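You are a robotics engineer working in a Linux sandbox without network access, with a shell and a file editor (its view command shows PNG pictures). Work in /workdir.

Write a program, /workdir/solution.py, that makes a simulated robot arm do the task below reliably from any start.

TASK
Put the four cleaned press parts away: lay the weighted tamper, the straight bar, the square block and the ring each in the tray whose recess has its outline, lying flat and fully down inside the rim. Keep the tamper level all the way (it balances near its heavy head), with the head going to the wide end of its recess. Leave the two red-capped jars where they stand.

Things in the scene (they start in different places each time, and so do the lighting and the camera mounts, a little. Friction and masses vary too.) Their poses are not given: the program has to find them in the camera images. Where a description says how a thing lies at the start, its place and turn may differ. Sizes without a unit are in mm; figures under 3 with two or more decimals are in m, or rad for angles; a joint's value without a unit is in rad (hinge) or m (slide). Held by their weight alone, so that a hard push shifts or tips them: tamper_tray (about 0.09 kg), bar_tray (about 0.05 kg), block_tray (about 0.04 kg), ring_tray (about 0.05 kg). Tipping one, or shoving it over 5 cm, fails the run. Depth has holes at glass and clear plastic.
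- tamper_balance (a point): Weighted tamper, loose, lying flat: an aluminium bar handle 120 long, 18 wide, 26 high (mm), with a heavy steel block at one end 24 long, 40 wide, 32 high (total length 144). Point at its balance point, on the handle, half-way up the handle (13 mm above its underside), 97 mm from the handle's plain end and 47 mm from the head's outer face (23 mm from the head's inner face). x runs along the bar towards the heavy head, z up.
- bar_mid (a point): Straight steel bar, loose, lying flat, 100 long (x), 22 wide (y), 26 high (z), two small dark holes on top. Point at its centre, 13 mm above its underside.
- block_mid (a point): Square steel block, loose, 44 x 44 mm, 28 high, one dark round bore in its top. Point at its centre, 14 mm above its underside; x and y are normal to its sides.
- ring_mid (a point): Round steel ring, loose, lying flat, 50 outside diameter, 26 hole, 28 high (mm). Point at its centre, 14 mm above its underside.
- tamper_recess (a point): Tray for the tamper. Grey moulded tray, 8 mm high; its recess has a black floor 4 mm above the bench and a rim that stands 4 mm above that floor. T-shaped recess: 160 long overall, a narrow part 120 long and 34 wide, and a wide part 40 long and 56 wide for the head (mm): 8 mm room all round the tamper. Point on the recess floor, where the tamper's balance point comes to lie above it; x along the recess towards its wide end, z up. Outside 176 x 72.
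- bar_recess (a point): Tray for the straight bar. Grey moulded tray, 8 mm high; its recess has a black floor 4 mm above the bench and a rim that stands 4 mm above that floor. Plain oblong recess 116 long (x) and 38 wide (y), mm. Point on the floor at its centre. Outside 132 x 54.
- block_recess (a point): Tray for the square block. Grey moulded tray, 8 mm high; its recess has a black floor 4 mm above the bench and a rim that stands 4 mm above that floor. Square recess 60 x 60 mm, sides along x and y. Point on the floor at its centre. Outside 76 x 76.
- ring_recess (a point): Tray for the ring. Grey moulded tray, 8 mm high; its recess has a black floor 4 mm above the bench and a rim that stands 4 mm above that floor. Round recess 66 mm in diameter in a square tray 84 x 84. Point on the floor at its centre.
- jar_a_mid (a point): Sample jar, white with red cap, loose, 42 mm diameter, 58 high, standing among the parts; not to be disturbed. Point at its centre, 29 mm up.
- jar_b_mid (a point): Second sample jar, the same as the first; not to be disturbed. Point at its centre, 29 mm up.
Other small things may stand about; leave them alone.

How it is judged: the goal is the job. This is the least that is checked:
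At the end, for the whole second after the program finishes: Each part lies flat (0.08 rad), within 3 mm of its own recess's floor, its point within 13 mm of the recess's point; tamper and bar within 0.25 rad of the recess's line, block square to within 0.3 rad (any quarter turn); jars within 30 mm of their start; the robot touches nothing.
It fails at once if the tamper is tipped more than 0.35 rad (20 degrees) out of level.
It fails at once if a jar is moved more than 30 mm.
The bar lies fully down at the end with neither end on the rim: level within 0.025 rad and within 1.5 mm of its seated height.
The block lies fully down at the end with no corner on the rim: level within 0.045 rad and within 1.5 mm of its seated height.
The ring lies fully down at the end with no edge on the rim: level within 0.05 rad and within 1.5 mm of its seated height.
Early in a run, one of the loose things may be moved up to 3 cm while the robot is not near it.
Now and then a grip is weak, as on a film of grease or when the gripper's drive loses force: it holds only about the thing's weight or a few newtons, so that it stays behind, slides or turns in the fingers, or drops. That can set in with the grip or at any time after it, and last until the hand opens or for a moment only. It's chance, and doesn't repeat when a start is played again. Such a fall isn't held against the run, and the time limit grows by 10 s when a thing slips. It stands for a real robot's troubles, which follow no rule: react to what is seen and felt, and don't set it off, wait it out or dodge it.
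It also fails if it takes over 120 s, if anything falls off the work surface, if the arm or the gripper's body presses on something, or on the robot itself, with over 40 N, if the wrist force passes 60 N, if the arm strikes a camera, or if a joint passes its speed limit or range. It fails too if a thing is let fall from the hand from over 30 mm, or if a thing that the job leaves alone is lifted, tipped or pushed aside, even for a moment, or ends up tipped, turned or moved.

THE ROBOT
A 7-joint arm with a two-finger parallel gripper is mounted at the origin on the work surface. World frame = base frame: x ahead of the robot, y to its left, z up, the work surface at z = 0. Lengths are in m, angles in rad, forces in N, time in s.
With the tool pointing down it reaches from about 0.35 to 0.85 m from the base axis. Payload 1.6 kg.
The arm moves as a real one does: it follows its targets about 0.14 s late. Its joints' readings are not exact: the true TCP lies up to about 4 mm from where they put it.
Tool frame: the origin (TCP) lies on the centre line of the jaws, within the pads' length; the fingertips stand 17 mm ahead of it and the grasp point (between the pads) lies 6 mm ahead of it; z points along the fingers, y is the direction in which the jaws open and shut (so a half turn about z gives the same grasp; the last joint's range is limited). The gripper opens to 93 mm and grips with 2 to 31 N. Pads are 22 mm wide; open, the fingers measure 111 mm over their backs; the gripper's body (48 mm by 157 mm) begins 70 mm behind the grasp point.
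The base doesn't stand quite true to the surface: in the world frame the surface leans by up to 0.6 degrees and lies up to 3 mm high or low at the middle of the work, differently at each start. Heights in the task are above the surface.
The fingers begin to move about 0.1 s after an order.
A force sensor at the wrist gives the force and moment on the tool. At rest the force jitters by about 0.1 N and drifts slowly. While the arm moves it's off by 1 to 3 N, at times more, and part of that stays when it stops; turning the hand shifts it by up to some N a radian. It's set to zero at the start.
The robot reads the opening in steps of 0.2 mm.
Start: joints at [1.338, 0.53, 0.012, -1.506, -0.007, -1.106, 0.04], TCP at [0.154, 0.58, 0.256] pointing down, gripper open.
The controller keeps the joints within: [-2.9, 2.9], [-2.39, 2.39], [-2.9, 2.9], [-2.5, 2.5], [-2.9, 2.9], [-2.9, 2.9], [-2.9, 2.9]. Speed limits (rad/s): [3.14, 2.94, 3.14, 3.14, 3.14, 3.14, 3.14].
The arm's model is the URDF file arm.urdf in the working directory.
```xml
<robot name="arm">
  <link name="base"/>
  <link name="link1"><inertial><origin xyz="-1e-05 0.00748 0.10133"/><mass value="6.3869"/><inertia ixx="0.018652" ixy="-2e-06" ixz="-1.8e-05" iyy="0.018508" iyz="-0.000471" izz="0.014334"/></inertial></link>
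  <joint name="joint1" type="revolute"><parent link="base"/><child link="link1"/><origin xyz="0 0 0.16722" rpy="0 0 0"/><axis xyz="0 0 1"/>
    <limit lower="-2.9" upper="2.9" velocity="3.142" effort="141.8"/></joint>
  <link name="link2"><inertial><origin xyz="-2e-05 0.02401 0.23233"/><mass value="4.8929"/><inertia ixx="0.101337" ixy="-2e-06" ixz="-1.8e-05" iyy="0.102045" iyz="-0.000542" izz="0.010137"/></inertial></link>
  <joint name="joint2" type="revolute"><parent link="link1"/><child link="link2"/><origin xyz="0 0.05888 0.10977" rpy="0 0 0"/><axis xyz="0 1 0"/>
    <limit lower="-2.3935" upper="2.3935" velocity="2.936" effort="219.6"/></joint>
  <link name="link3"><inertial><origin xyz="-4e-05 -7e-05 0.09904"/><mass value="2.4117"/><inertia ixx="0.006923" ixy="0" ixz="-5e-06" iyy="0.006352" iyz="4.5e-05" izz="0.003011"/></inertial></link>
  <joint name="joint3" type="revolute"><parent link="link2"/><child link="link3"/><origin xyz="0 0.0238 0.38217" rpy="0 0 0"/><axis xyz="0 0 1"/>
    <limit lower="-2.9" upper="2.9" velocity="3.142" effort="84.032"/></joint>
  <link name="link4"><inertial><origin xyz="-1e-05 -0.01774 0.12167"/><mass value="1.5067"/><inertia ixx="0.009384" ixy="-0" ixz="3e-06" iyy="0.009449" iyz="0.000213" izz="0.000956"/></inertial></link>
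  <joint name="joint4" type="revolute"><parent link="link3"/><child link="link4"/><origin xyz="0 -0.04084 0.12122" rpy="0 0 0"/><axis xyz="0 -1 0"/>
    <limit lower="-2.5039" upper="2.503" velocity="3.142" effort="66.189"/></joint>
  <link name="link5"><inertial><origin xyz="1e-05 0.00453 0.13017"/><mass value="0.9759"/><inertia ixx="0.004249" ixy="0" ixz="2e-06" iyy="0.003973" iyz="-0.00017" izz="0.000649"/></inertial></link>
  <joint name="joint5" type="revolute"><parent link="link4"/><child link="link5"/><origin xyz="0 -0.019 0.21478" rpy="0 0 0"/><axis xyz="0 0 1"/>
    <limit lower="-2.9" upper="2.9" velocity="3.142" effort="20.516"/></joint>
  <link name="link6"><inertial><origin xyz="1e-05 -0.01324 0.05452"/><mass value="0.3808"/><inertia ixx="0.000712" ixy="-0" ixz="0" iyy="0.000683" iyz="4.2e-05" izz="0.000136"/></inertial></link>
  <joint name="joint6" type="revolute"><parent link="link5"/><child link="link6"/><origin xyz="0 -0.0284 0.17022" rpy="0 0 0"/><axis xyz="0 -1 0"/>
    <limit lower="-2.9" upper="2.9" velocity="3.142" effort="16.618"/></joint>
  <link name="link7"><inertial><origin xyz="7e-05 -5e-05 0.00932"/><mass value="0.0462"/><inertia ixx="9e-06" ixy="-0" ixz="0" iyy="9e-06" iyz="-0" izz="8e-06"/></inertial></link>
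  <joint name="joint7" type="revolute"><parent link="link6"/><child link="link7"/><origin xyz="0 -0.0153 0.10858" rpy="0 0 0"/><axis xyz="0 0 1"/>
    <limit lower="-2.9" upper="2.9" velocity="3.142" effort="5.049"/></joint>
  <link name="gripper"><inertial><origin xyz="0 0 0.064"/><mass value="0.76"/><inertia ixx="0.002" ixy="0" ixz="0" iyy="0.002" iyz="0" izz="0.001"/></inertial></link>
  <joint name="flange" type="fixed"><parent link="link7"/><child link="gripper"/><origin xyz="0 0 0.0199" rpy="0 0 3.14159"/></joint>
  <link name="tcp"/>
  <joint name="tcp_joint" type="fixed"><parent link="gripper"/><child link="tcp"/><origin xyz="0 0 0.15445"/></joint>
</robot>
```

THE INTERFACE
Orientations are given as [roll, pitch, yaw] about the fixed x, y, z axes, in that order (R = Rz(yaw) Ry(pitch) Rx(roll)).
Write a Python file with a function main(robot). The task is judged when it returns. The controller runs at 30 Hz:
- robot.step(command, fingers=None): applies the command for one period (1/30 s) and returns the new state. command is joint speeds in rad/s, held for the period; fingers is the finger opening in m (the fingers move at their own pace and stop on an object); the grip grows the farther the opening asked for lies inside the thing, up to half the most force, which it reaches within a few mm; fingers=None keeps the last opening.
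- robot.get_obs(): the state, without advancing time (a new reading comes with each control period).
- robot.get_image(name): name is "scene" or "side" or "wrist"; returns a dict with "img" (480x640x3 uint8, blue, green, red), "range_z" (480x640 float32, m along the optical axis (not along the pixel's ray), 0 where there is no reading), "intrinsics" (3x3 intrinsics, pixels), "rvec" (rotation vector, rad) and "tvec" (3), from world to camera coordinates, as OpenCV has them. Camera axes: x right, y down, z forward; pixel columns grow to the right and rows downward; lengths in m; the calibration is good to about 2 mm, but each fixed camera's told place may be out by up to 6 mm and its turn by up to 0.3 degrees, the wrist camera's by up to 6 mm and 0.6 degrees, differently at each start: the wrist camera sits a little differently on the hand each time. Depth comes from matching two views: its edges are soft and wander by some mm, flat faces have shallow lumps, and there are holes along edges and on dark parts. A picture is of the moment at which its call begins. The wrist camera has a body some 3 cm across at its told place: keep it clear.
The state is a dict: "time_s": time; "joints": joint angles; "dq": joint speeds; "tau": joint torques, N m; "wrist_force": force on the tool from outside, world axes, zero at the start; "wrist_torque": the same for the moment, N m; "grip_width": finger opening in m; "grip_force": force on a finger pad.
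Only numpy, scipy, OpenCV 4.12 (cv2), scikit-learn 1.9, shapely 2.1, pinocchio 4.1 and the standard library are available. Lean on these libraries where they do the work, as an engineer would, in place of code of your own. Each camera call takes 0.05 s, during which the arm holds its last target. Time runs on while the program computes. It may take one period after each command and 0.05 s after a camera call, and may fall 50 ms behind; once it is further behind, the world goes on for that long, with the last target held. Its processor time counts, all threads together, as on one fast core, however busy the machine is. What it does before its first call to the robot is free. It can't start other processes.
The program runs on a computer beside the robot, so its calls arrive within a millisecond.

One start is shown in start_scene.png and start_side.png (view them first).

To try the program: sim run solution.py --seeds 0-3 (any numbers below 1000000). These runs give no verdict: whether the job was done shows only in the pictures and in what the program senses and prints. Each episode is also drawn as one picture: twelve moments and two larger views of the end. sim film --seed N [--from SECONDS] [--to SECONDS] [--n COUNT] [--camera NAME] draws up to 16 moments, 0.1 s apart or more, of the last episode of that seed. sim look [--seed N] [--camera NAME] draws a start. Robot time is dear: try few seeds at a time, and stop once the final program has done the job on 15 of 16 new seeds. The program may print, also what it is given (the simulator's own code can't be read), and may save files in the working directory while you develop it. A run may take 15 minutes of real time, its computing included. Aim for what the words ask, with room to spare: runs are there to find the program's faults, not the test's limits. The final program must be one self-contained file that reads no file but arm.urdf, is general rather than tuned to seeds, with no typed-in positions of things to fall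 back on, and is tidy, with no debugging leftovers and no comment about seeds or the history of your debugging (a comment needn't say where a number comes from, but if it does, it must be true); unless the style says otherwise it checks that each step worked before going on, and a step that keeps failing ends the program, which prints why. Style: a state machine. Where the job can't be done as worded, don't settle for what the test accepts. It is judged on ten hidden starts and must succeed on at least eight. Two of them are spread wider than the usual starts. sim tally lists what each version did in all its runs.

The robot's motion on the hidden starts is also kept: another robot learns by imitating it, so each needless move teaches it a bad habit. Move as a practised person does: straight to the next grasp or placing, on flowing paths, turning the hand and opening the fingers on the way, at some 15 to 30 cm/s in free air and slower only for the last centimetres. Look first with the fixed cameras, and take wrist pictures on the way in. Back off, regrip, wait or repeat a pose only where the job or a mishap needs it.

View /workdir/start_scene.png

View /workdir/start_side.png

```bash
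cd /workdir; ls -la; cat arm.urdf | head -60; sim --help; sim run --help; sim look --help; nproc; python3 -V
```

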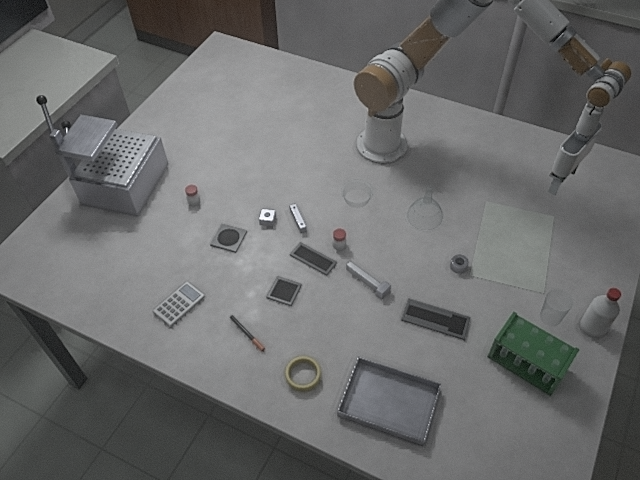

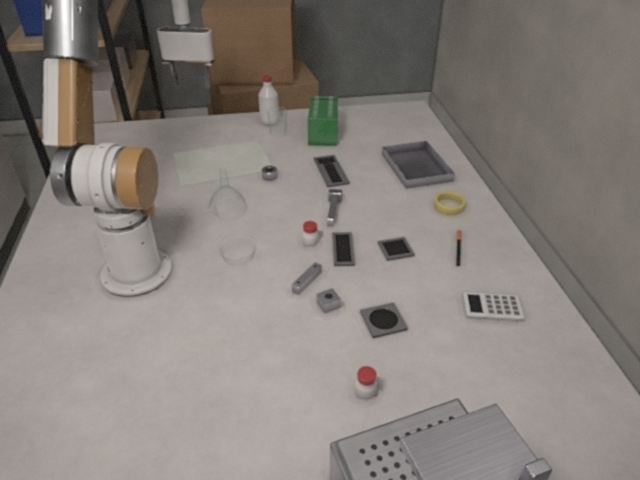

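```text
total 780
drwxr-xr-x  3 agent agent   4096 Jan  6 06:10 .
drwxr-xr-x 23 root  root    4096 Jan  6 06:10 ..
-rw-r--r--  1 agent agent   3467 Jan  1  1970 arm.urdf
drwxr-xr-x  2 agent agent   4096 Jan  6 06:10 pics
-rw-r--r--  1 agent agent 425291 Jan  1  1970 start_scene.png
-rw-r--r--  1 agent agent 354419 Jan  1  1970 start_side.png
<robot name="arm">
  <link name="base"/>
  <link name="link1"><inertial><origin xyz="-1e-05 0.00748 0.10133"/><mass value="6.3869"/><inertia ixx="0.018652" ixy="-2e-06" ixz="-1.8e-05" iyy="0.018508" iyz="-0.000471" izz="0.014334"/></inertial></link>
  <joint name="joint1" type="revolute"><parent link="base"/><child link="link1"/><origin xyz="0 0 0.16722" rpy="0 0 0"/><axis xyz="0 0 1"/>
    <limit lower="-2.9" upper="2.9" velocity="3.142" effort="141.8"/></joint>
  <link name="link2"><inertial><origin xyz="-2e-05 0.02401 0.23233"/><mass value="4.8929"/><inertia ixx="0.101337" ixy="-2e-06" ixz="-1.8e-05" iyy="0.102045" iyz="-0.000542" izz="0.010137"/></inertial></link>
  <joint name="joint2" type="revolute"><parent link="link1"/><child link="link2"/><origin xyz="0 0.05888 0.10977" rpy="0 0 0"/><axis xyz="0 1 0"/>
    <limit lower="-2.3935" upper="2.3935" velocity="2.936" effort="219.6"/></joint>
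  <link name="link3"><inertial><origin xyz="-4e-05 -7e-05 0.09904"/><mass value="2.4117"/><inertia ixx="0.006923" ixy="0" ixz="-5e-06" iyy="0.006352" iyz="4.5e-05" izz="0.003011"/></inertial></link>
  <joint name="joint3" type="revolute"><parent link="link2"/><child link="link3"/><origin xyz="0 0.0238 0.38217" rpy="0 0 0"/><axis xyz="0 0 1"/>
    <limit lower="-2.9" upper="2.9" velocity="3.142" effort="84.032"/></joint>
  <link name="link4"><inertial><origin xyz="-1e-05 -0.01774 0.12167"/><mass value="1.5067"/><inertia ixx="0.009384" ixy="-0" ixz="3e-06" iyy="0.009449" iyz="0.000213" izz="0.000956"/></inertial></link>
  <joint name="joint4" type="revolute"><parent link="link3"/><child link="link4"/><origin xyz="0 -0.04084 0.12122" rpy="0 0 0"/><axis xyz="0 -1 0"/>
    <limit lower="-2.5039" upper="2.503" velocity="3.142" effort="66.189"/></joint>
  <link name="link5"><inertial><origin xyz="1e-05 0.00453 0.13017"/><mass value="0.9759"/><inertia ixx="0.004249" ixy="0" ixz="2e-06" iyy="0.003973" iyz="-0.00017" izz="0.000649"/></inertial></link>
  <joint name="joint5" type="revolute"><parent link="link4"/><child link="link5"/><origin xyz="0 -0.019 0.21478" rpy="0 0 0"/><axis xyz="0 0 1"/>
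    <limit lower="-2.9" upper="2.9" velocity="3.142" effort="20.516"/></joint>
  <link name="link6"><inertial><origin xyz="1e-05 -0.01324 0.05452"/><mass value="0.3808"/><inertia ixx="0.000712" ixy="-0" ixz="0" iyy="0.000683" iyz="4.2e-05" izz="0.000136"/></inertial></link>
  <joint name="joint6" type="revolute"><parent link="link5"/><child link="link6"/><origin xyz="0 -0.0284 0.17022" rpy="0 0 0"/><axis xyz="0 -1 0"/>
    <limit lower="-2.9" upper="2.9" velocity="3.142" effort="16.618"/></joint>
  <link name="link7"><inertial><origin xyz="7e-05 -5e-05 0.00932"/><mass value="0.0462"/><inertia ixx="9e-06" ixy="-0" ixz="0" iyy="9e-06" iyz="-0" izz="8e-06"/></inertial></link>
  <joint name="joint7" type="revolute"><parent link="link6"/><child link="link7"/><origin xyz="0 -0.0153 0.10858" rpy="0 0 0"/><axis xyz="0 0 1"/>
    <limit lower="-2.9" upper="2.9" velocity="3.142" effort="5.049"/></joint>
  <link name="gripper"><inertial><origin xyz="0 0 0.064"/><mass value="0.76"/><inertia ixx="0.002" ixy="0" ixz="0" iyy="0.002" iyz="0" izz="0.001"/></inertial></link>
  <joint name="flange" type="fixed"><parent link="link7"/><child link="gripper"/><origin xyz="0 0 0.0199" rpy="0 0 3.14159"/></joint>
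  <link name="tcp"/>
  <joint name="tcp_joint" type="fixed"><parent link="gripper"/><child link="tcp"/><origin xyz="0 0 0.15445"/></joint>
</robot>usage: sim [-h] {run,look,film,tally} ...

positional arguments:
  {run,look,film,tally}

options:
  -h, --help            show this help message and exit
usage: sim run [-h] [--seeds SEEDS] [--film] program

positional arguments:
  program

options:
  -h, --help     show this help message and exit
  --seeds SEEDS
  --film
usage: sim look [-h] [--seed SEED] [--camera CAMERA]

options:
  -h, --help       show this help message and exit
  --seed SEED
  --camera CAMERA
4
Python 3.13.15
```

```bash
cd /workdir; sim tally; for s in 1 2 3; do sim look --seed $s; done; sim look --seed 1 --camera wrist; ls pics
```

```text
no runs yet
picture: /workdir/pics/look_1.png
picture: /workdir/pics/look_2.png
picture: /workdir/pics/look_3.png
picture: /workdir/pics/look_4.png
look_1.png
look_2.png
look_3.png
look_4.png
```

View /workdir/pics/look_1.png

View /workdir/pics/look_2.png

View /workdir/pics/look_3.png

View /workdir/pics/look_4.png

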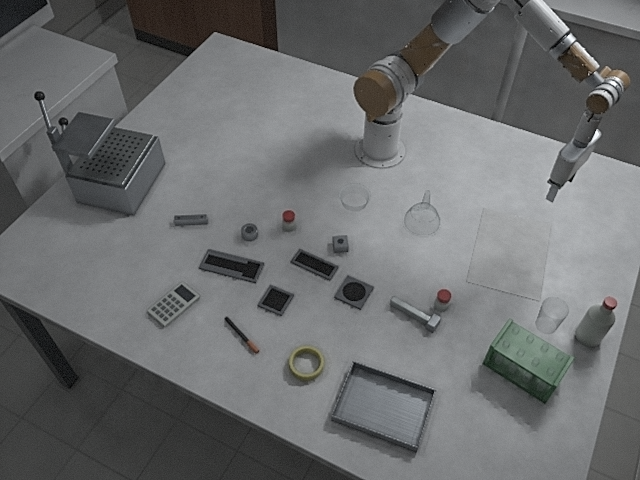

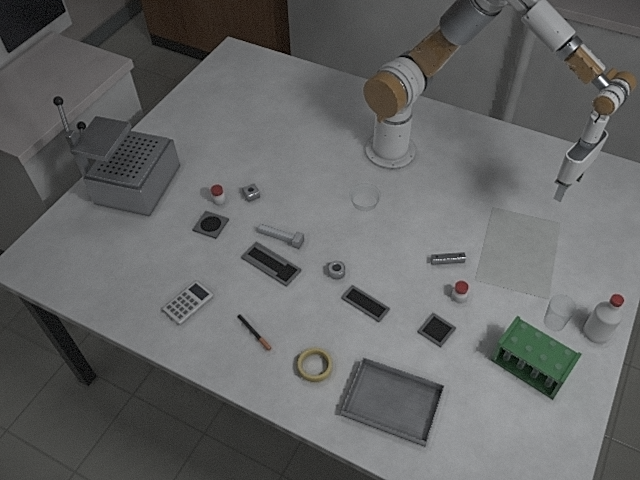

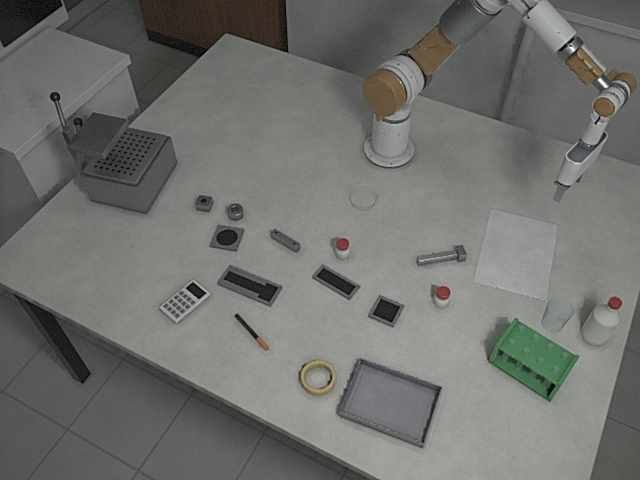

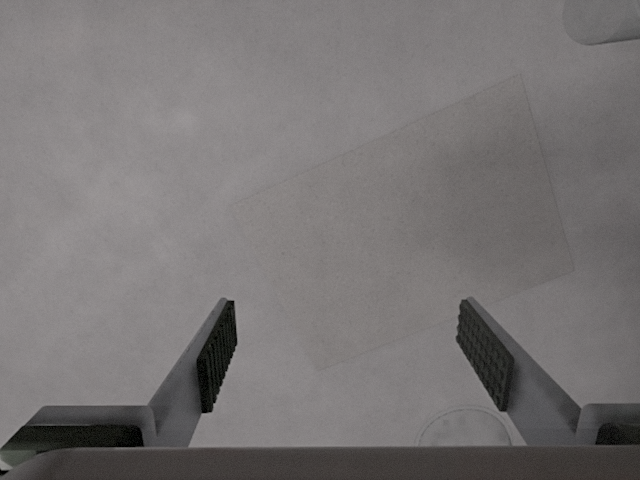

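```bash
cd /workdir; mkdir -p data dev; cat > dev/grab.py <<'E'
import pickle, numpy as np, time, os
def main(robot):
    o=robot.get_obs()
    d={'obs':o}
    for n in ('scene','side','wrist'):
        d[n]=[robot.get_image(n) for _ in range(3)]
    k=len([f for f in os.listdir('data') if f.startswith('s_')])
    name='data/s_%d.pkl'%int(abs(d['scene'][0]['tvec'][0])*1e7)
    pickle.dump(d,open(name,'wb'))
    print(name, robot.get_obs())
E
sim run dev/grab.py --seeds 0-11; ls data
```

```text
seed 0: ran (1.75 s)
  peaks (forces smoothed over 0.04 s; joint_speed as a share of its limit): {'wrist_N': 0.02, 'joint_speed': 0.0}
  printed:
    data/s_2112373.pkl {'time_s': 0.45, 'joints': array([ 1.33820213,  0.52990162,  0.01187346, -1.50616764, -0.00658304,
           -1.10611629,  0.0403981 ]), 'dq': array([-3.74341285e-05,  2.59685152e-04,  2.23785678e-04,  1.29848831e-03,
           -2.20305121e-04,  5.53191463e-04, -2.10734276e-04]), 'tau': array([-1.48175467e-02, -3.16050278e+01, -1.31019026e+00,  8.57089810e+00,
           -4.22498855e-01, -1.41476038e-02,  2.20030601e-03]), 'wrist_force': array([ 0.12604995, -0.02783963,  0.10782927]), 'wrist_torque': array([-0.00425006,  0.00520068,  0.00978172]), 'grip_force': 0.0, 'grip_width': 0.093288}
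seed 1: ran (1.75 s)
  peaks (forces smoothed over 0.04 s; joint_speed as a share of its limit): {'wrist_N': 0.02, 'joint_speed': 0.0}
  printed:
    data/s_1980412.pkl {'time_s': 0.45, 'joints': array([ 1.33820724,  0.53068389,  0.01187464, -1.50616563, -0.00657548,
           -1.10612401,  0.04040048]), 'dq': array([ 3.76135370e-04, -3.81378270e-04,  3.41860149e-05,  5.65781156e-04,
           -3.39740480e-04, -3.92331866e-04,  2.32164948e-04]), 'tau': array([-2.72334185e-01, -2.92417976e+01, -1.37092227e+00,  8.58595718e+00,
           -4.29291034e-01, -1.41964656e-02, -4.76268526e-03]), 'wrist_force': array([-0.00056628, -0.00544136,  0.2431839 ]), 'wrist_torque': array([ 0.00076504, -0.00152196,  0.00220759]), 'grip_force': 0.0, 'grip_width': 0.093288}
seed 2: ran (1.75 s)
  peaks (forces smoothed over 0.04 s; joint_speed as a share of its limit): {'wrist_N': 0.02, 'joint_speed': 0.0}
  printed:
    data/s_2281777.pkl {'time_s': 0.45, 'joints': array([ 1.33819607,  0.52990314,  0.01187103, -1.50560292, -0.00658353,
           -1.10611276,  0.04039931]), 'dq': array([-3.43469764e-04, -3.67228162e-05, -4.10452385e-04, -5.06373205e-05,
           -3.74027522e-04,  6.76837154e-04,  2.78182696e-04]), 'tau': array([ 6.67625037e-02, -3.16563352e+01, -1.30222694e+00,  9.47681061e+00,
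           -4.14317939e-01, -2.00368765e-02, -9.86103067e-03]), 'wrist_force': array([ 0.05039968,  0.10052589, -0.06585892]), 'wrist_torque': array([-0.00091046, -0.00032895,  0.00589988]), 'grip_force': 0.0, 'grip_width': 0.093288}
seed 3: ran (1.75 s)
  peaks (forces smoothed over 0.04 s; joint_speed as a share of its limit): {'wrist_N': 0.02, 'joint_speed': 0.0}
  printed:
    data/s_2349400.pkl {'time_s': 0.45, 'joints': array([ 1.33818945,  0.53068424,  0.01186463, -1.50616653, -0.00658551,
           -1.10611708,  0.04039954]), 'dq': array([ 4.28527099e-04, -1.89048404e-04,  5.68274471e-05,  2.07545754e-04,
            3.30487270e-04,  5.50915966e-04, -6.77824341e-04]), 'tau': array([ 3.05324343e-01, -2.94799992e+01, -1.17982357e+00,  8.58954264e+00,
           -4.01296146e-01, -1.87628475e-02,  2.60262170e-02]), 'wrist_force': array([-0.12222041,  0.03178994, -0.12160828]), 'wrist_torque': array([ 0.00374605,  0.00297719, -0.0030589 ]), 'grip_force': 0.0, 'grip_width': 0.093288}
seed 4: ran (1.75 s)
  peaks (forces smoothed over 0.04 s; joint_speed as a share of its limit): {'wrist_N': 0.01, 'joint_speed': 0.0}
  printed:
    data/s_1894903.pkl {'time_s': 0.45, 'joints': array([ 1.33820679,  0.53067835,  0.01187356, -1.50560478, -0.00657539,
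           -1.10612256,  0.04039885]), 'dq': array([-0.00023426,  0.00015952,  0.0009378 , -0.00021127, -0.00037041,
            0.00116598, -0.00027972]), 'tau': array([-1.92162770e-01, -2.92550036e+01, -1.33083125e+00,  9.53970946e+00,
           -4.28429170e-01,  2.76848713e-03,  1.97795321e-02]), 'wrist_force': array([0.12589594, 0.080892  , 0.19056299]), 'wrist_torque': array([ 0.00197406, -0.0020245 ,  0.00133941]), 'grip_force': 0.0, 'grip_width': 0.093288}
seed 5: ran (1.75 s)
  peaks (forces smoothed over 0.04 s; joint_speed as a share of its limit): {'wrist_N': 0.02, 'joint_speed': 0.0}
  printed:
    data/s_2457490.pkl {'time_s': 0.45, 'joints': array([ 1.33820075,  0.53068794,  0.01187032, -1.50616457, -0.00657966,
           -1.10611238,  0.04040283]), 'dq': array([ 6.43861910e-06,  4.87292849e-04, -1.09342274e-03,  1.00063228e-03,
            3.71269808e-04, -1.60107035e-03, -4.39218144e-04]), 'tau': array([-2.17990436e-02, -2.95667067e+01, -1.31044664e+00,  8.55471810e+00,
           -4.57983301e-01, -3.89938342e-02,  1.84751691e-02]), 'wrist_force': array([-0.16615166,  0.02452409,  0.05081037]), 'wrist_torque': array([-0.00038668,  0.00506791, -0.00056565]), 'grip_force': 0.0, 'grip_width': 0.093288}
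seed 6: ran (1.75 s)
  peaks (forces smoothed over 0.04 s; joint_speed as a share of its limit): {'wrist_N': 0.02, 'joint_speed': 0.0}
  printed:
    data/s_2096354.pkl {'time_s': 0.45, 'joints': array([ 1.33821114,  0.53068141,  0.01187624, -1.50560373, -0.00657665,
           -1.10612174,  0.04040124]), 'dq': array([ 1.70289842e-04,  1.88252357e-07,  5.19523554e-04, -5.25517267e-04,
            8.86816073e-05,  5.49001711e-04,  6.78923469e-04]), 'tau': array([-2.17303033e-01, -2.93375542e+01, -1.37550482e+00,  9.54986907e+00,
           -4.29250785e-01,  2.21818596e-02, -2.12310894e-04]), 'wrist_force': array([-0.11275379, -0.11969696,  0.1502648 ]), 'wrist_torque': array([-0.00010015,  0.000627  , -0.00296501]), 'grip_force': 0.0, 'grip_width': 0.093288}
seed 7: ran (1.75 s)
  peaks (forces smoothed over 0.04 s; joint_speed as a share of its limit): {'wrist_N': 0.02, 'joint_speed': 0.0}
  printed:
    data/s_2223229.pkl {'time_s': 0.45, 'joints': array([ 1.33819544,  0.52989949,  0.01186936, -1.50560489, -0.00658178,
           -1.10611532,  0.04039941]), 'dq': array([-2.50202192e-04,  5.17654147e-04,  6.41301803e-06, -1.63706534e-04,
            4.04909446e-04,  1.23610926e-03,  1.05969066e-04]), 'tau': array([ 1.49235487e-01, -3.17375683e+01, -1.27332889e+00,  9.48450282e+00,
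           -4.14506941e-01, -1.84657576e-02,  5.74867022e-03]), 'wrist_force': array([ 0.11427862,  0.05050914, -0.10233891]), 'wrist_torque': array([ 0.00050823, -0.00077612,  0.00047831]), 'grip_force': 0.0, 'grip_width': 0.093288}
seed 8: ran (1.75 s)
  peaks (forces smoothed over 0.04 s; joint_speed as a share of its limit): {'wrist_N': 0.02, 'joint_speed': 0.0}
  printed:
    data/s_2243339.pkl {'time_s': 0.45, 'joints': array([ 1.33820426,  0.5298995 ,  0.01187163, -1.50560464, -0.00657937,
           -1.10612209,  0.04039948]), 'dq': array([ 2.18426952e-05, -4.96810235e-04,  1.58302465e-04, -3.92376390e-04,
           -6.64307523e-05,  5.34157983e-04,  1.89507382e-04]), 'tau': array([-1.17761826e-01, -3.13956720e+01, -1.29181321e+00,  9.58168216e+00,
           -4.15724978e-01,  1.18252034e-02, -1.19173699e-02]), 'wrist_force': array([-0.00140479,  0.13577181,  0.00636134]), 'wrist_torque': array([-0.00194031,  0.00098094, -0.0006963 ]), 'grip_force': 0.0, 'grip_width': 0.093288}
seed 9: ran (1.75 s)
  peaks (forces smoothed over 0.04 s; joint_speed as a share of its limit): {'wrist_N': 0.02, 'joint_speed': 0.0}
  printed:
    data/s_2189725.pkl {'time_s': 0.45, 'joints': array([ 1.33820782,  0.53067838,  0.01187332, -1.50616817, -0.00657606,
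           -1.10612623,  0.04040184]), 'dq': array([-5.66003763e-06,  7.08556890e-05,  3.85688035e-04, -3.43463701e-04,
           -3.11136810e-04,  2.42118192e-04, -5.59780822e-04]), 'tau': array([-2.22732666e-01, -2.91990292e+01, -1.33816360e+00,  8.61567886e+00,
           -4.30579676e-01, -1.60331208e-02, -4.58021174e-02]), 'wrist_force': array([ 0.12249513,  0.07949078, -0.04214536]), 'wrist_torque': array([-0.00675409, -0.00192888,  0.00515269]), 'grip_force': 0.0, 'grip_width': 0.093288}
seed 10: ran (1.75 s)
  peaks (forces smoothed over 0.04 s; joint_speed as a share of its limit): {'wrist_N': 0.02, 'joint_speed': 0.0}
  printed:
    data/s_2250512.pkl {'time_s': 0.45, 'joints': array([ 1.33820547,  0.53068191,  0.01187271, -1.50616567, -0.0065728 ,
           -1.10611836,  0.04040135]), 'dq': array([ 0.00032436,  0.00050664,  0.00018158,  0.00056282,  0.0001188 ,
           -0.00084588, -0.00020735]), 'tau': array([-2.24983643e-01, -2.93779779e+01, -1.35641972e+00,  8.58735786e+00,
           -4.50589108e-01, -2.69219447e-02, -9.69118765e-03]), 'wrist_force': array([ 0.17272445,  0.08143855, -0.01686165]), 'wrist_torque': array([-0.00244512, -0.00065302, -0.00042986]), 'grip_force': 0.0, 'grip_width': 0.093288}
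seed 11: ran (1.75 s)
  peaks (forces smoothed over 0.04 s; joint_speed as a share of its limit): {'wrist_N': 0.02, 'joint_speed': 0.0}
  printed:
    data/s_2190541.pkl {'time_s': 0.45, 'joints': array([ 1.33819587,  0.53068051,  0.01186599, -1.50560366, -0.00658418,
           -1.10612224,  0.04040033]), 'dq': array([-0.00036844, -0.00010785, -0.000266  , -0.00050327, -0.00036538,
           -0.00035756,  0.00074126]), 'tau': array([ 1.21103242e-01, -2.92394609e+01, -1.23072531e+00,  9.55122729e+00,
           -4.22407161e-01,  1.71192220e-02, -2.74667944e-02]), 'wrist_force': array([ 0.1591002 , -0.12239939,  0.03560533]), 'wrist_torque': array([ 4.5816335e-03, -2.1859909e-03,  6.7265642e-05]), 'grip_force': 0.0, 'grip_width': 0.093288}
12 run
s_1894903.pkl
s_1980412.pkl
s_2096354.pkl
s_2112373.pkl
s_2189725.pkl
s_2190541.pkl
s_2223229.pkl
s_2243339.pkl
s_2250512.pkl
s_2281777.pkl
s_2349400.pkl
s_2457490.pkl
```

```bash
cd /workdir; i=0; for k in 2112373 1980412 2281777 2349400 1894903 2457490 2096354 2223229 2243339 2189725 2250512 2190541; do mv data/s_$k.pkl data/start$i.pkl; i=$((i+1)); done
cat > dev/v1.py <<'E'
import pickle,numpy as np,cv2,pinocchio as pin
np.set_printoptions(precision=4,suppress=True,linewidth=150)
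m=pin.buildModelFromUrdf('arm.urdf');dd=m.createData()
def cloud(im):
    K=im['intrinsics'];R=cv2.Rodrigues(np.array(im['rvec']))[0];t=np.array(im['tvec']).ravel()
    v,u=np.mgrid[:480,:640];z=im['range_z']
    P=np.stack([(u-K[0,2])/K[0,0]*z,(v-K[1,2])/K[1,1]*z,z],-1)
    return (P-t)@R
for s in range(4):
    d=pickle.load(open(f'data/start{s}.pkl','rb'))
    pin.framesForwardKinematics(m,dd,d['obs']['joints']);T=dd.oMf[m.getFrameId('tcp')]
    for n in ('scene','side','wrist'):
        im=d[n][0];R=cv2.Rodrigues(np.array(im['rvec']))[0];c=-R.T@im['tvec']
        print(n,c,R[2],im['intrinsics'].ravel()[[0,4,2,5]])
    print(T.rotation.T@(c-T.translation),'\n',T.rotation.T@R.T)
print(T)
d=pickle.load(open(f'data/start2.pkl','rb'))
rows=[]
for n in ('scene','side'):
    r=[]
    for k in range(2):
        P=cloud(d[n][k]);h=np.clip((P[...,2]+.015)/.06,0,1)
        c=cv2.applyColorMap((h*255).astype('u1'),cv2.COLORMAP_TURBO);c[d[n][k]['range_z']==0]=0
        r.append(c)
    r=[d[n][0]['img']]+r
    sl=(slice(150,390),slice(170,490))
    rows.append(np.hstack([cv2.resize(x[sl],None,fx=2,fy=2,interpolation=0) for x in r]))
cv2.imwrite('pics/a.png',np.vstack(rows))
E
python3 dev/v1.py
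```

View /workdir/pics/a.png

```text
scene [1.4905 0.5442 1.5361] [-0.5364 -0.2789 -0.7966] [632.9643 632.9643 320.8067 247.8251]
side [ 0.2931 -1.0974  0.9094] [ 0.1522  0.7812 -0.6054] [545.3811 545.3811 326.208  237.6938]
wrist [0.1613 0.6592 0.3903] [-0.075  -0.284  -0.9559] [395.209  395.209  321.9477 238.0038]
[ 0.0787 -0.0134 -0.1351] 
 [[-0.0003 -0.956  -0.2932]
 [ 1.     -0.0004  0.0006]
 [-0.0007 -0.2932  0.956 ]]
scene [1.5054 0.5322 1.4835] [-0.5504 -0.2733 -0.7889] [632.9643 632.9643 320.8067 247.8251]
side [ 0.3002 -1.0775  0.9295] [ 0.1457  0.7709 -0.62  ] [545.3811 545.3811 326.208  237.6938]
wrist [0.1613 0.6593 0.3898] [-0.0752 -0.2848 -0.9556] [395.209  395.209  321.9477 238.0038]
[ 0.0787 -0.0134 -0.135 ] 
 [[-0.0003 -0.956  -0.2932]
 [ 1.     -0.0004  0.0006]
 [-0.0007 -0.2932  0.956 ]]
scene [1.5069 0.5484 1.5213] [-0.5343 -0.2882 -0.7947] [632.9643 632.9643 320.8067 247.8251]
side [ 0.2872 -1.0806  0.9405] [ 0.1638  0.762  -0.6265] [545.3811 545.3811 326.208  237.6938]
wrist [0.1614 0.6594 0.3906] [-0.0749 -0.2835 -0.956 ] [395.209  395.209  321.9477 238.0038]
[ 0.0787 -0.0134 -0.1351] 
 [[-0.0003 -0.9561 -0.2932]
 [ 1.     -0.0004  0.0006]
 [-0.0007 -0.2932  0.9561]]
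scene [1.4937 0.5391 1.5267] [-0.5279 -0.2868 -0.7994] [632.9643 632.9643 320.8067 247.8251]
side [ 0.2635 -1.0711  0.9058] [ 0.1676  0.7729 -0.6119] [545.3811 545.3811 326.208  237.6938]
wrist [0.1613 0.6593 0.3898] [-0.0752 -0.2848 -0.9556] [395.209  395.209  321.9477 238.0038]
[ 0.0787 -0.0134 -0.135 ] 
 [[-0.0003 -0.956  -0.2932]
 [ 1.     -0.0004  0.0006]
 [-0.0007 -0.2932  0.956 ]]
  R =
    0.256898     0.966438 -0.000409318
    0.966438    -0.256898  -0.00127676
 -0.00133906 -6.75846e-05    -0.999999
  p =  0.15402  0.57961 0.254857
```

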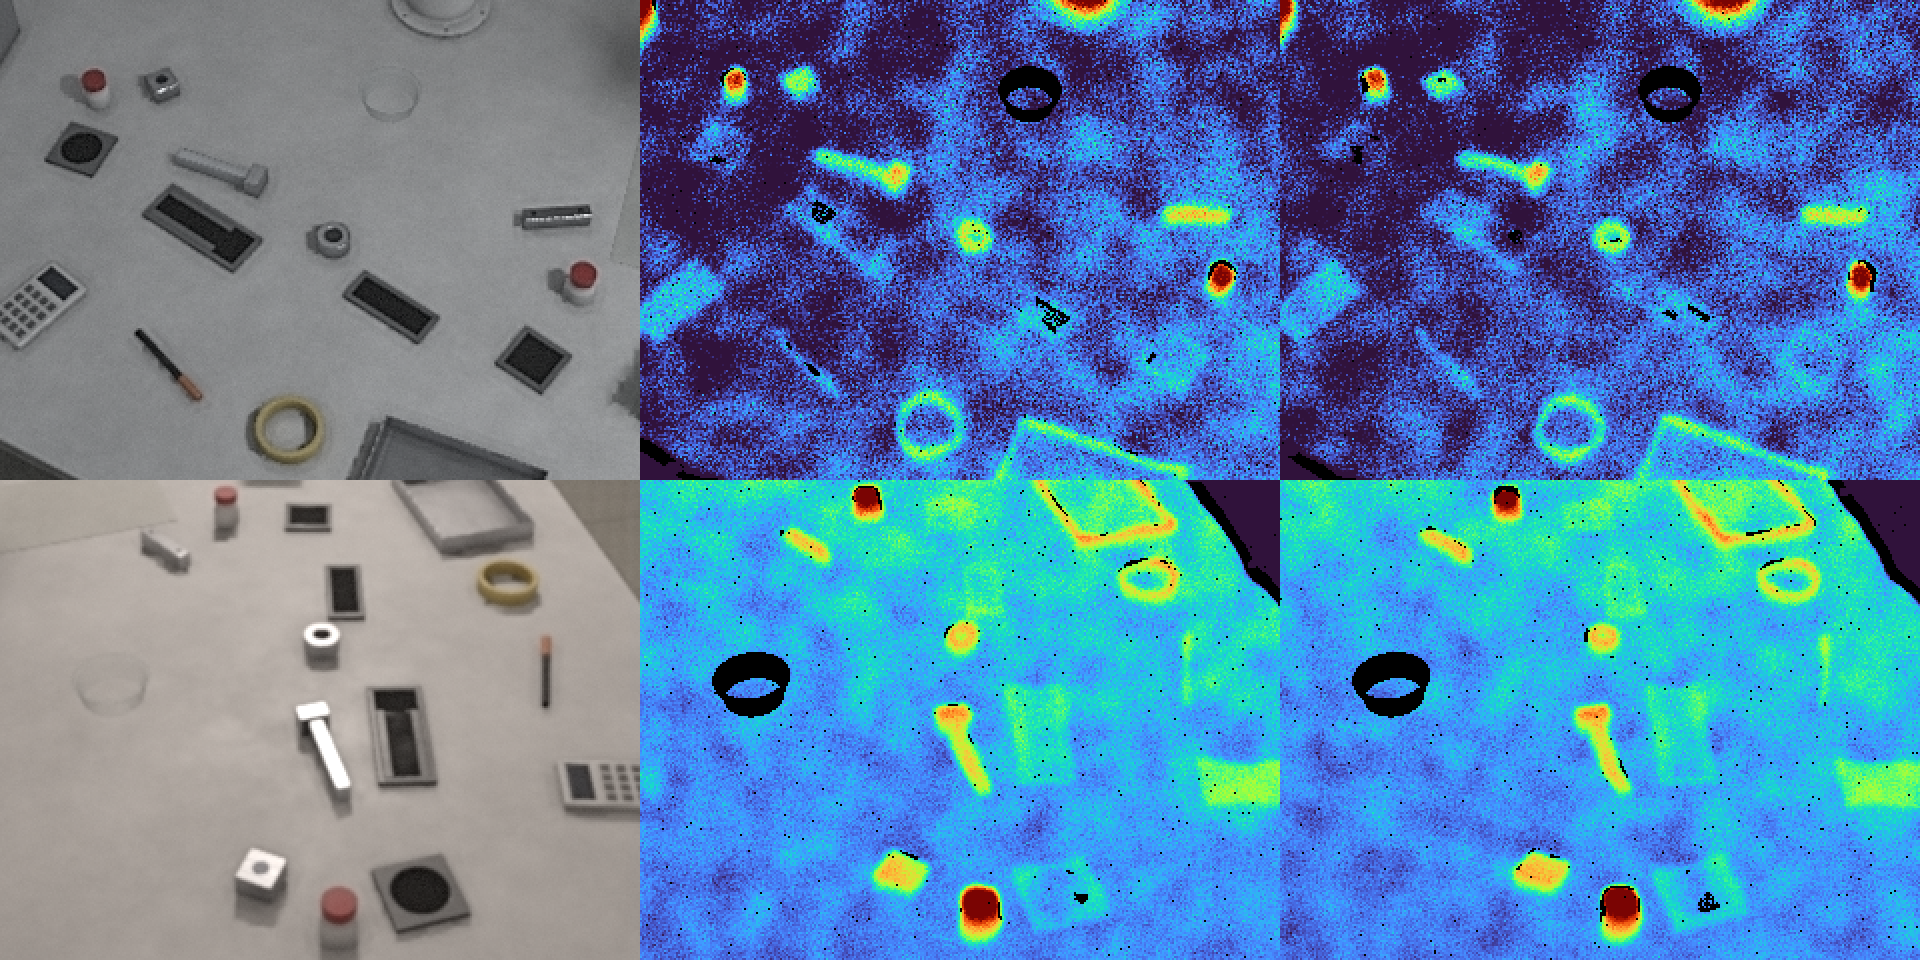

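```bash
cd /workdir; cat > dev/v2.py <<'E'
import pickle,numpy as np,cv2
np.set_printoptions(precision=4,suppress=True,linewidth=150)
res=.002;xs=np.arange(.15,.9,res);ys=np.arange(-.6,.6,res)
out=[]
for s in range(12):
    d=pickle.load(open(f'data/start{s}.pkl','rb'));row=[]
    for n in ('scene','side'):
        im=d[n][0];Z=np.stack([i['range_z'] for i in d[n]]);c=(Z>0).sum(0);z=Z.sum(0)/np.maximum(c,1)
        img=np.mean([i['img'] for i in d[n]],0).astype('u1')
        K=im['intrinsics'];R=cv2.Rodrigues(np.array(im['rvec']))[0];t=np.array(im['tvec']).ravel()
        v,u=np.mgrid[:480,:640]
        P=(np.stack([(u-K[0,2])/K[0,0]*z,(v-K[1,2])/K[1,1]*z,z],-1)-t)@R
        P=P[(z>0)&(P[...,0]>xs[0])&(P[...,0]<xs[-1])&(abs(P[...,1])<.59)]
        A=np.c_[P[:,0]-.55,P[:,1],np.ones(len(P))];p=np.zeros(3)
        for th in (.03,.012,.007,.007):
            k=abs(P[:,2]-A@p)<th;p=np.linalg.lstsq(A[k],P[k,2],rcond=None)[0]
        h=P[:,2]-A@p;print(s,n,p,h[k].std())
        X,Y=np.meshgrid(xs,ys,indexing='ij');W=np.stack([X,Y,p[0]*(X-.55)+p[1]*Y+p[2]+.006],-1)@R.T+t
        o=cv2.remap(img,(W[...,0]/W[...,2]*K[0,0]+K[0,2]).astype('f4'),(W[...,1]/W[...,2]*K[1,1]+K[1,2]).astype('f4'),1)
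        H=np.zeros(X.shape,'f4');N=H.copy();i=np.round((P[:,0]-xs[0])/res).astype(int);j=np.round((P[:,1]-ys[0])/res).astype(int)
        np.add.at(H,(i,j),h);np.add.at(N,(i,j),1);N=cv2.GaussianBlur(N,(0,0),1.1);H=cv2.GaussianBlur(H,(0,0),1.1)/np.maximum(N,1e-6)
        c=cv2.applyColorMap((np.clip((H+.005)/.05,0,1)*255).astype('u1'),cv2.COLORMAP_TURBO);c[N<.01]=0
        row+=[o,c]
    out.append(np.hstack([row[0],row[1],row[3]]))
for k in range(3):cv2.imwrite(f'pics/a{k}.png',np.vstack(out[4*k:4*k+4]))
E
python3 dev/v2.py
```

View /workdir/pics/a1.png

View /workdir/pics/a2.png

```text
0 scene [-0.0045  0.0107  0.0167] 0.003142388213519312
0 side [-0.0038  0.0098  0.0022] 0.00217091351176797
1 scene [-0.0063  0.003  -0.0072] 0.0031156264170138395
1 side [-0.0101 -0.0006 -0.0061] 0.0021845162301974783
2 scene [ 0.0021  0.0126 -0.0109] 0.003245935924790233
2 side [ 0.0077  0.0099 -0.0004] 0.002279075238815736
3 scene [ 0.0128  0.0004 -0.0005] 0.003190875658125368
3 side [ 0.0117 -0.0011 -0.0081] 0.002252530734895179
4 scene [-0.0078  0.0007  0.0115] 0.003210124599502629
4 side [-0.0076  0.0021  0.0042] 0.0023170840164456244
5 scene [0.0013 0.0081 0.0036] 0.0032393457177047526
5 side [0.0013 0.0125 0.0077] 0.002325530115990669
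6 scene [-0.0053  0.0025  0.0006] 0.0031707060392643636
6 side [-0.0027  0.0024  0.0007] 0.0022600213736280704
7 scene [0.0022 0.0101 0.0089] 0.0031057548341869496
7 side [0.0055 0.0089 0.002 ] 0.00220896958493922
8 scene [ 0.0008 -0.0048  0.0046] 0.003182589797124357
8 side [-0.005  -0.0027 -0.0015] 0.002308412768357048
9 scene [-0.0032  0.0013 -0.0052] 0.0031552841175325292
9 side [-0.0086  0.0021  0.0031] 0.0022531689104561547
10 scene [-0.0016  0.0077  0.0025] 0.003194667767774407
10 side [-0.0088  0.0086  0.003 ] 0.0022624490474563567
11 scene [ 0.0026 -0.0042 -0.0014] 0.0032254790414367016
11 side [ 0.0038 -0.0002  0.007 ] 0.002182436389378135
```

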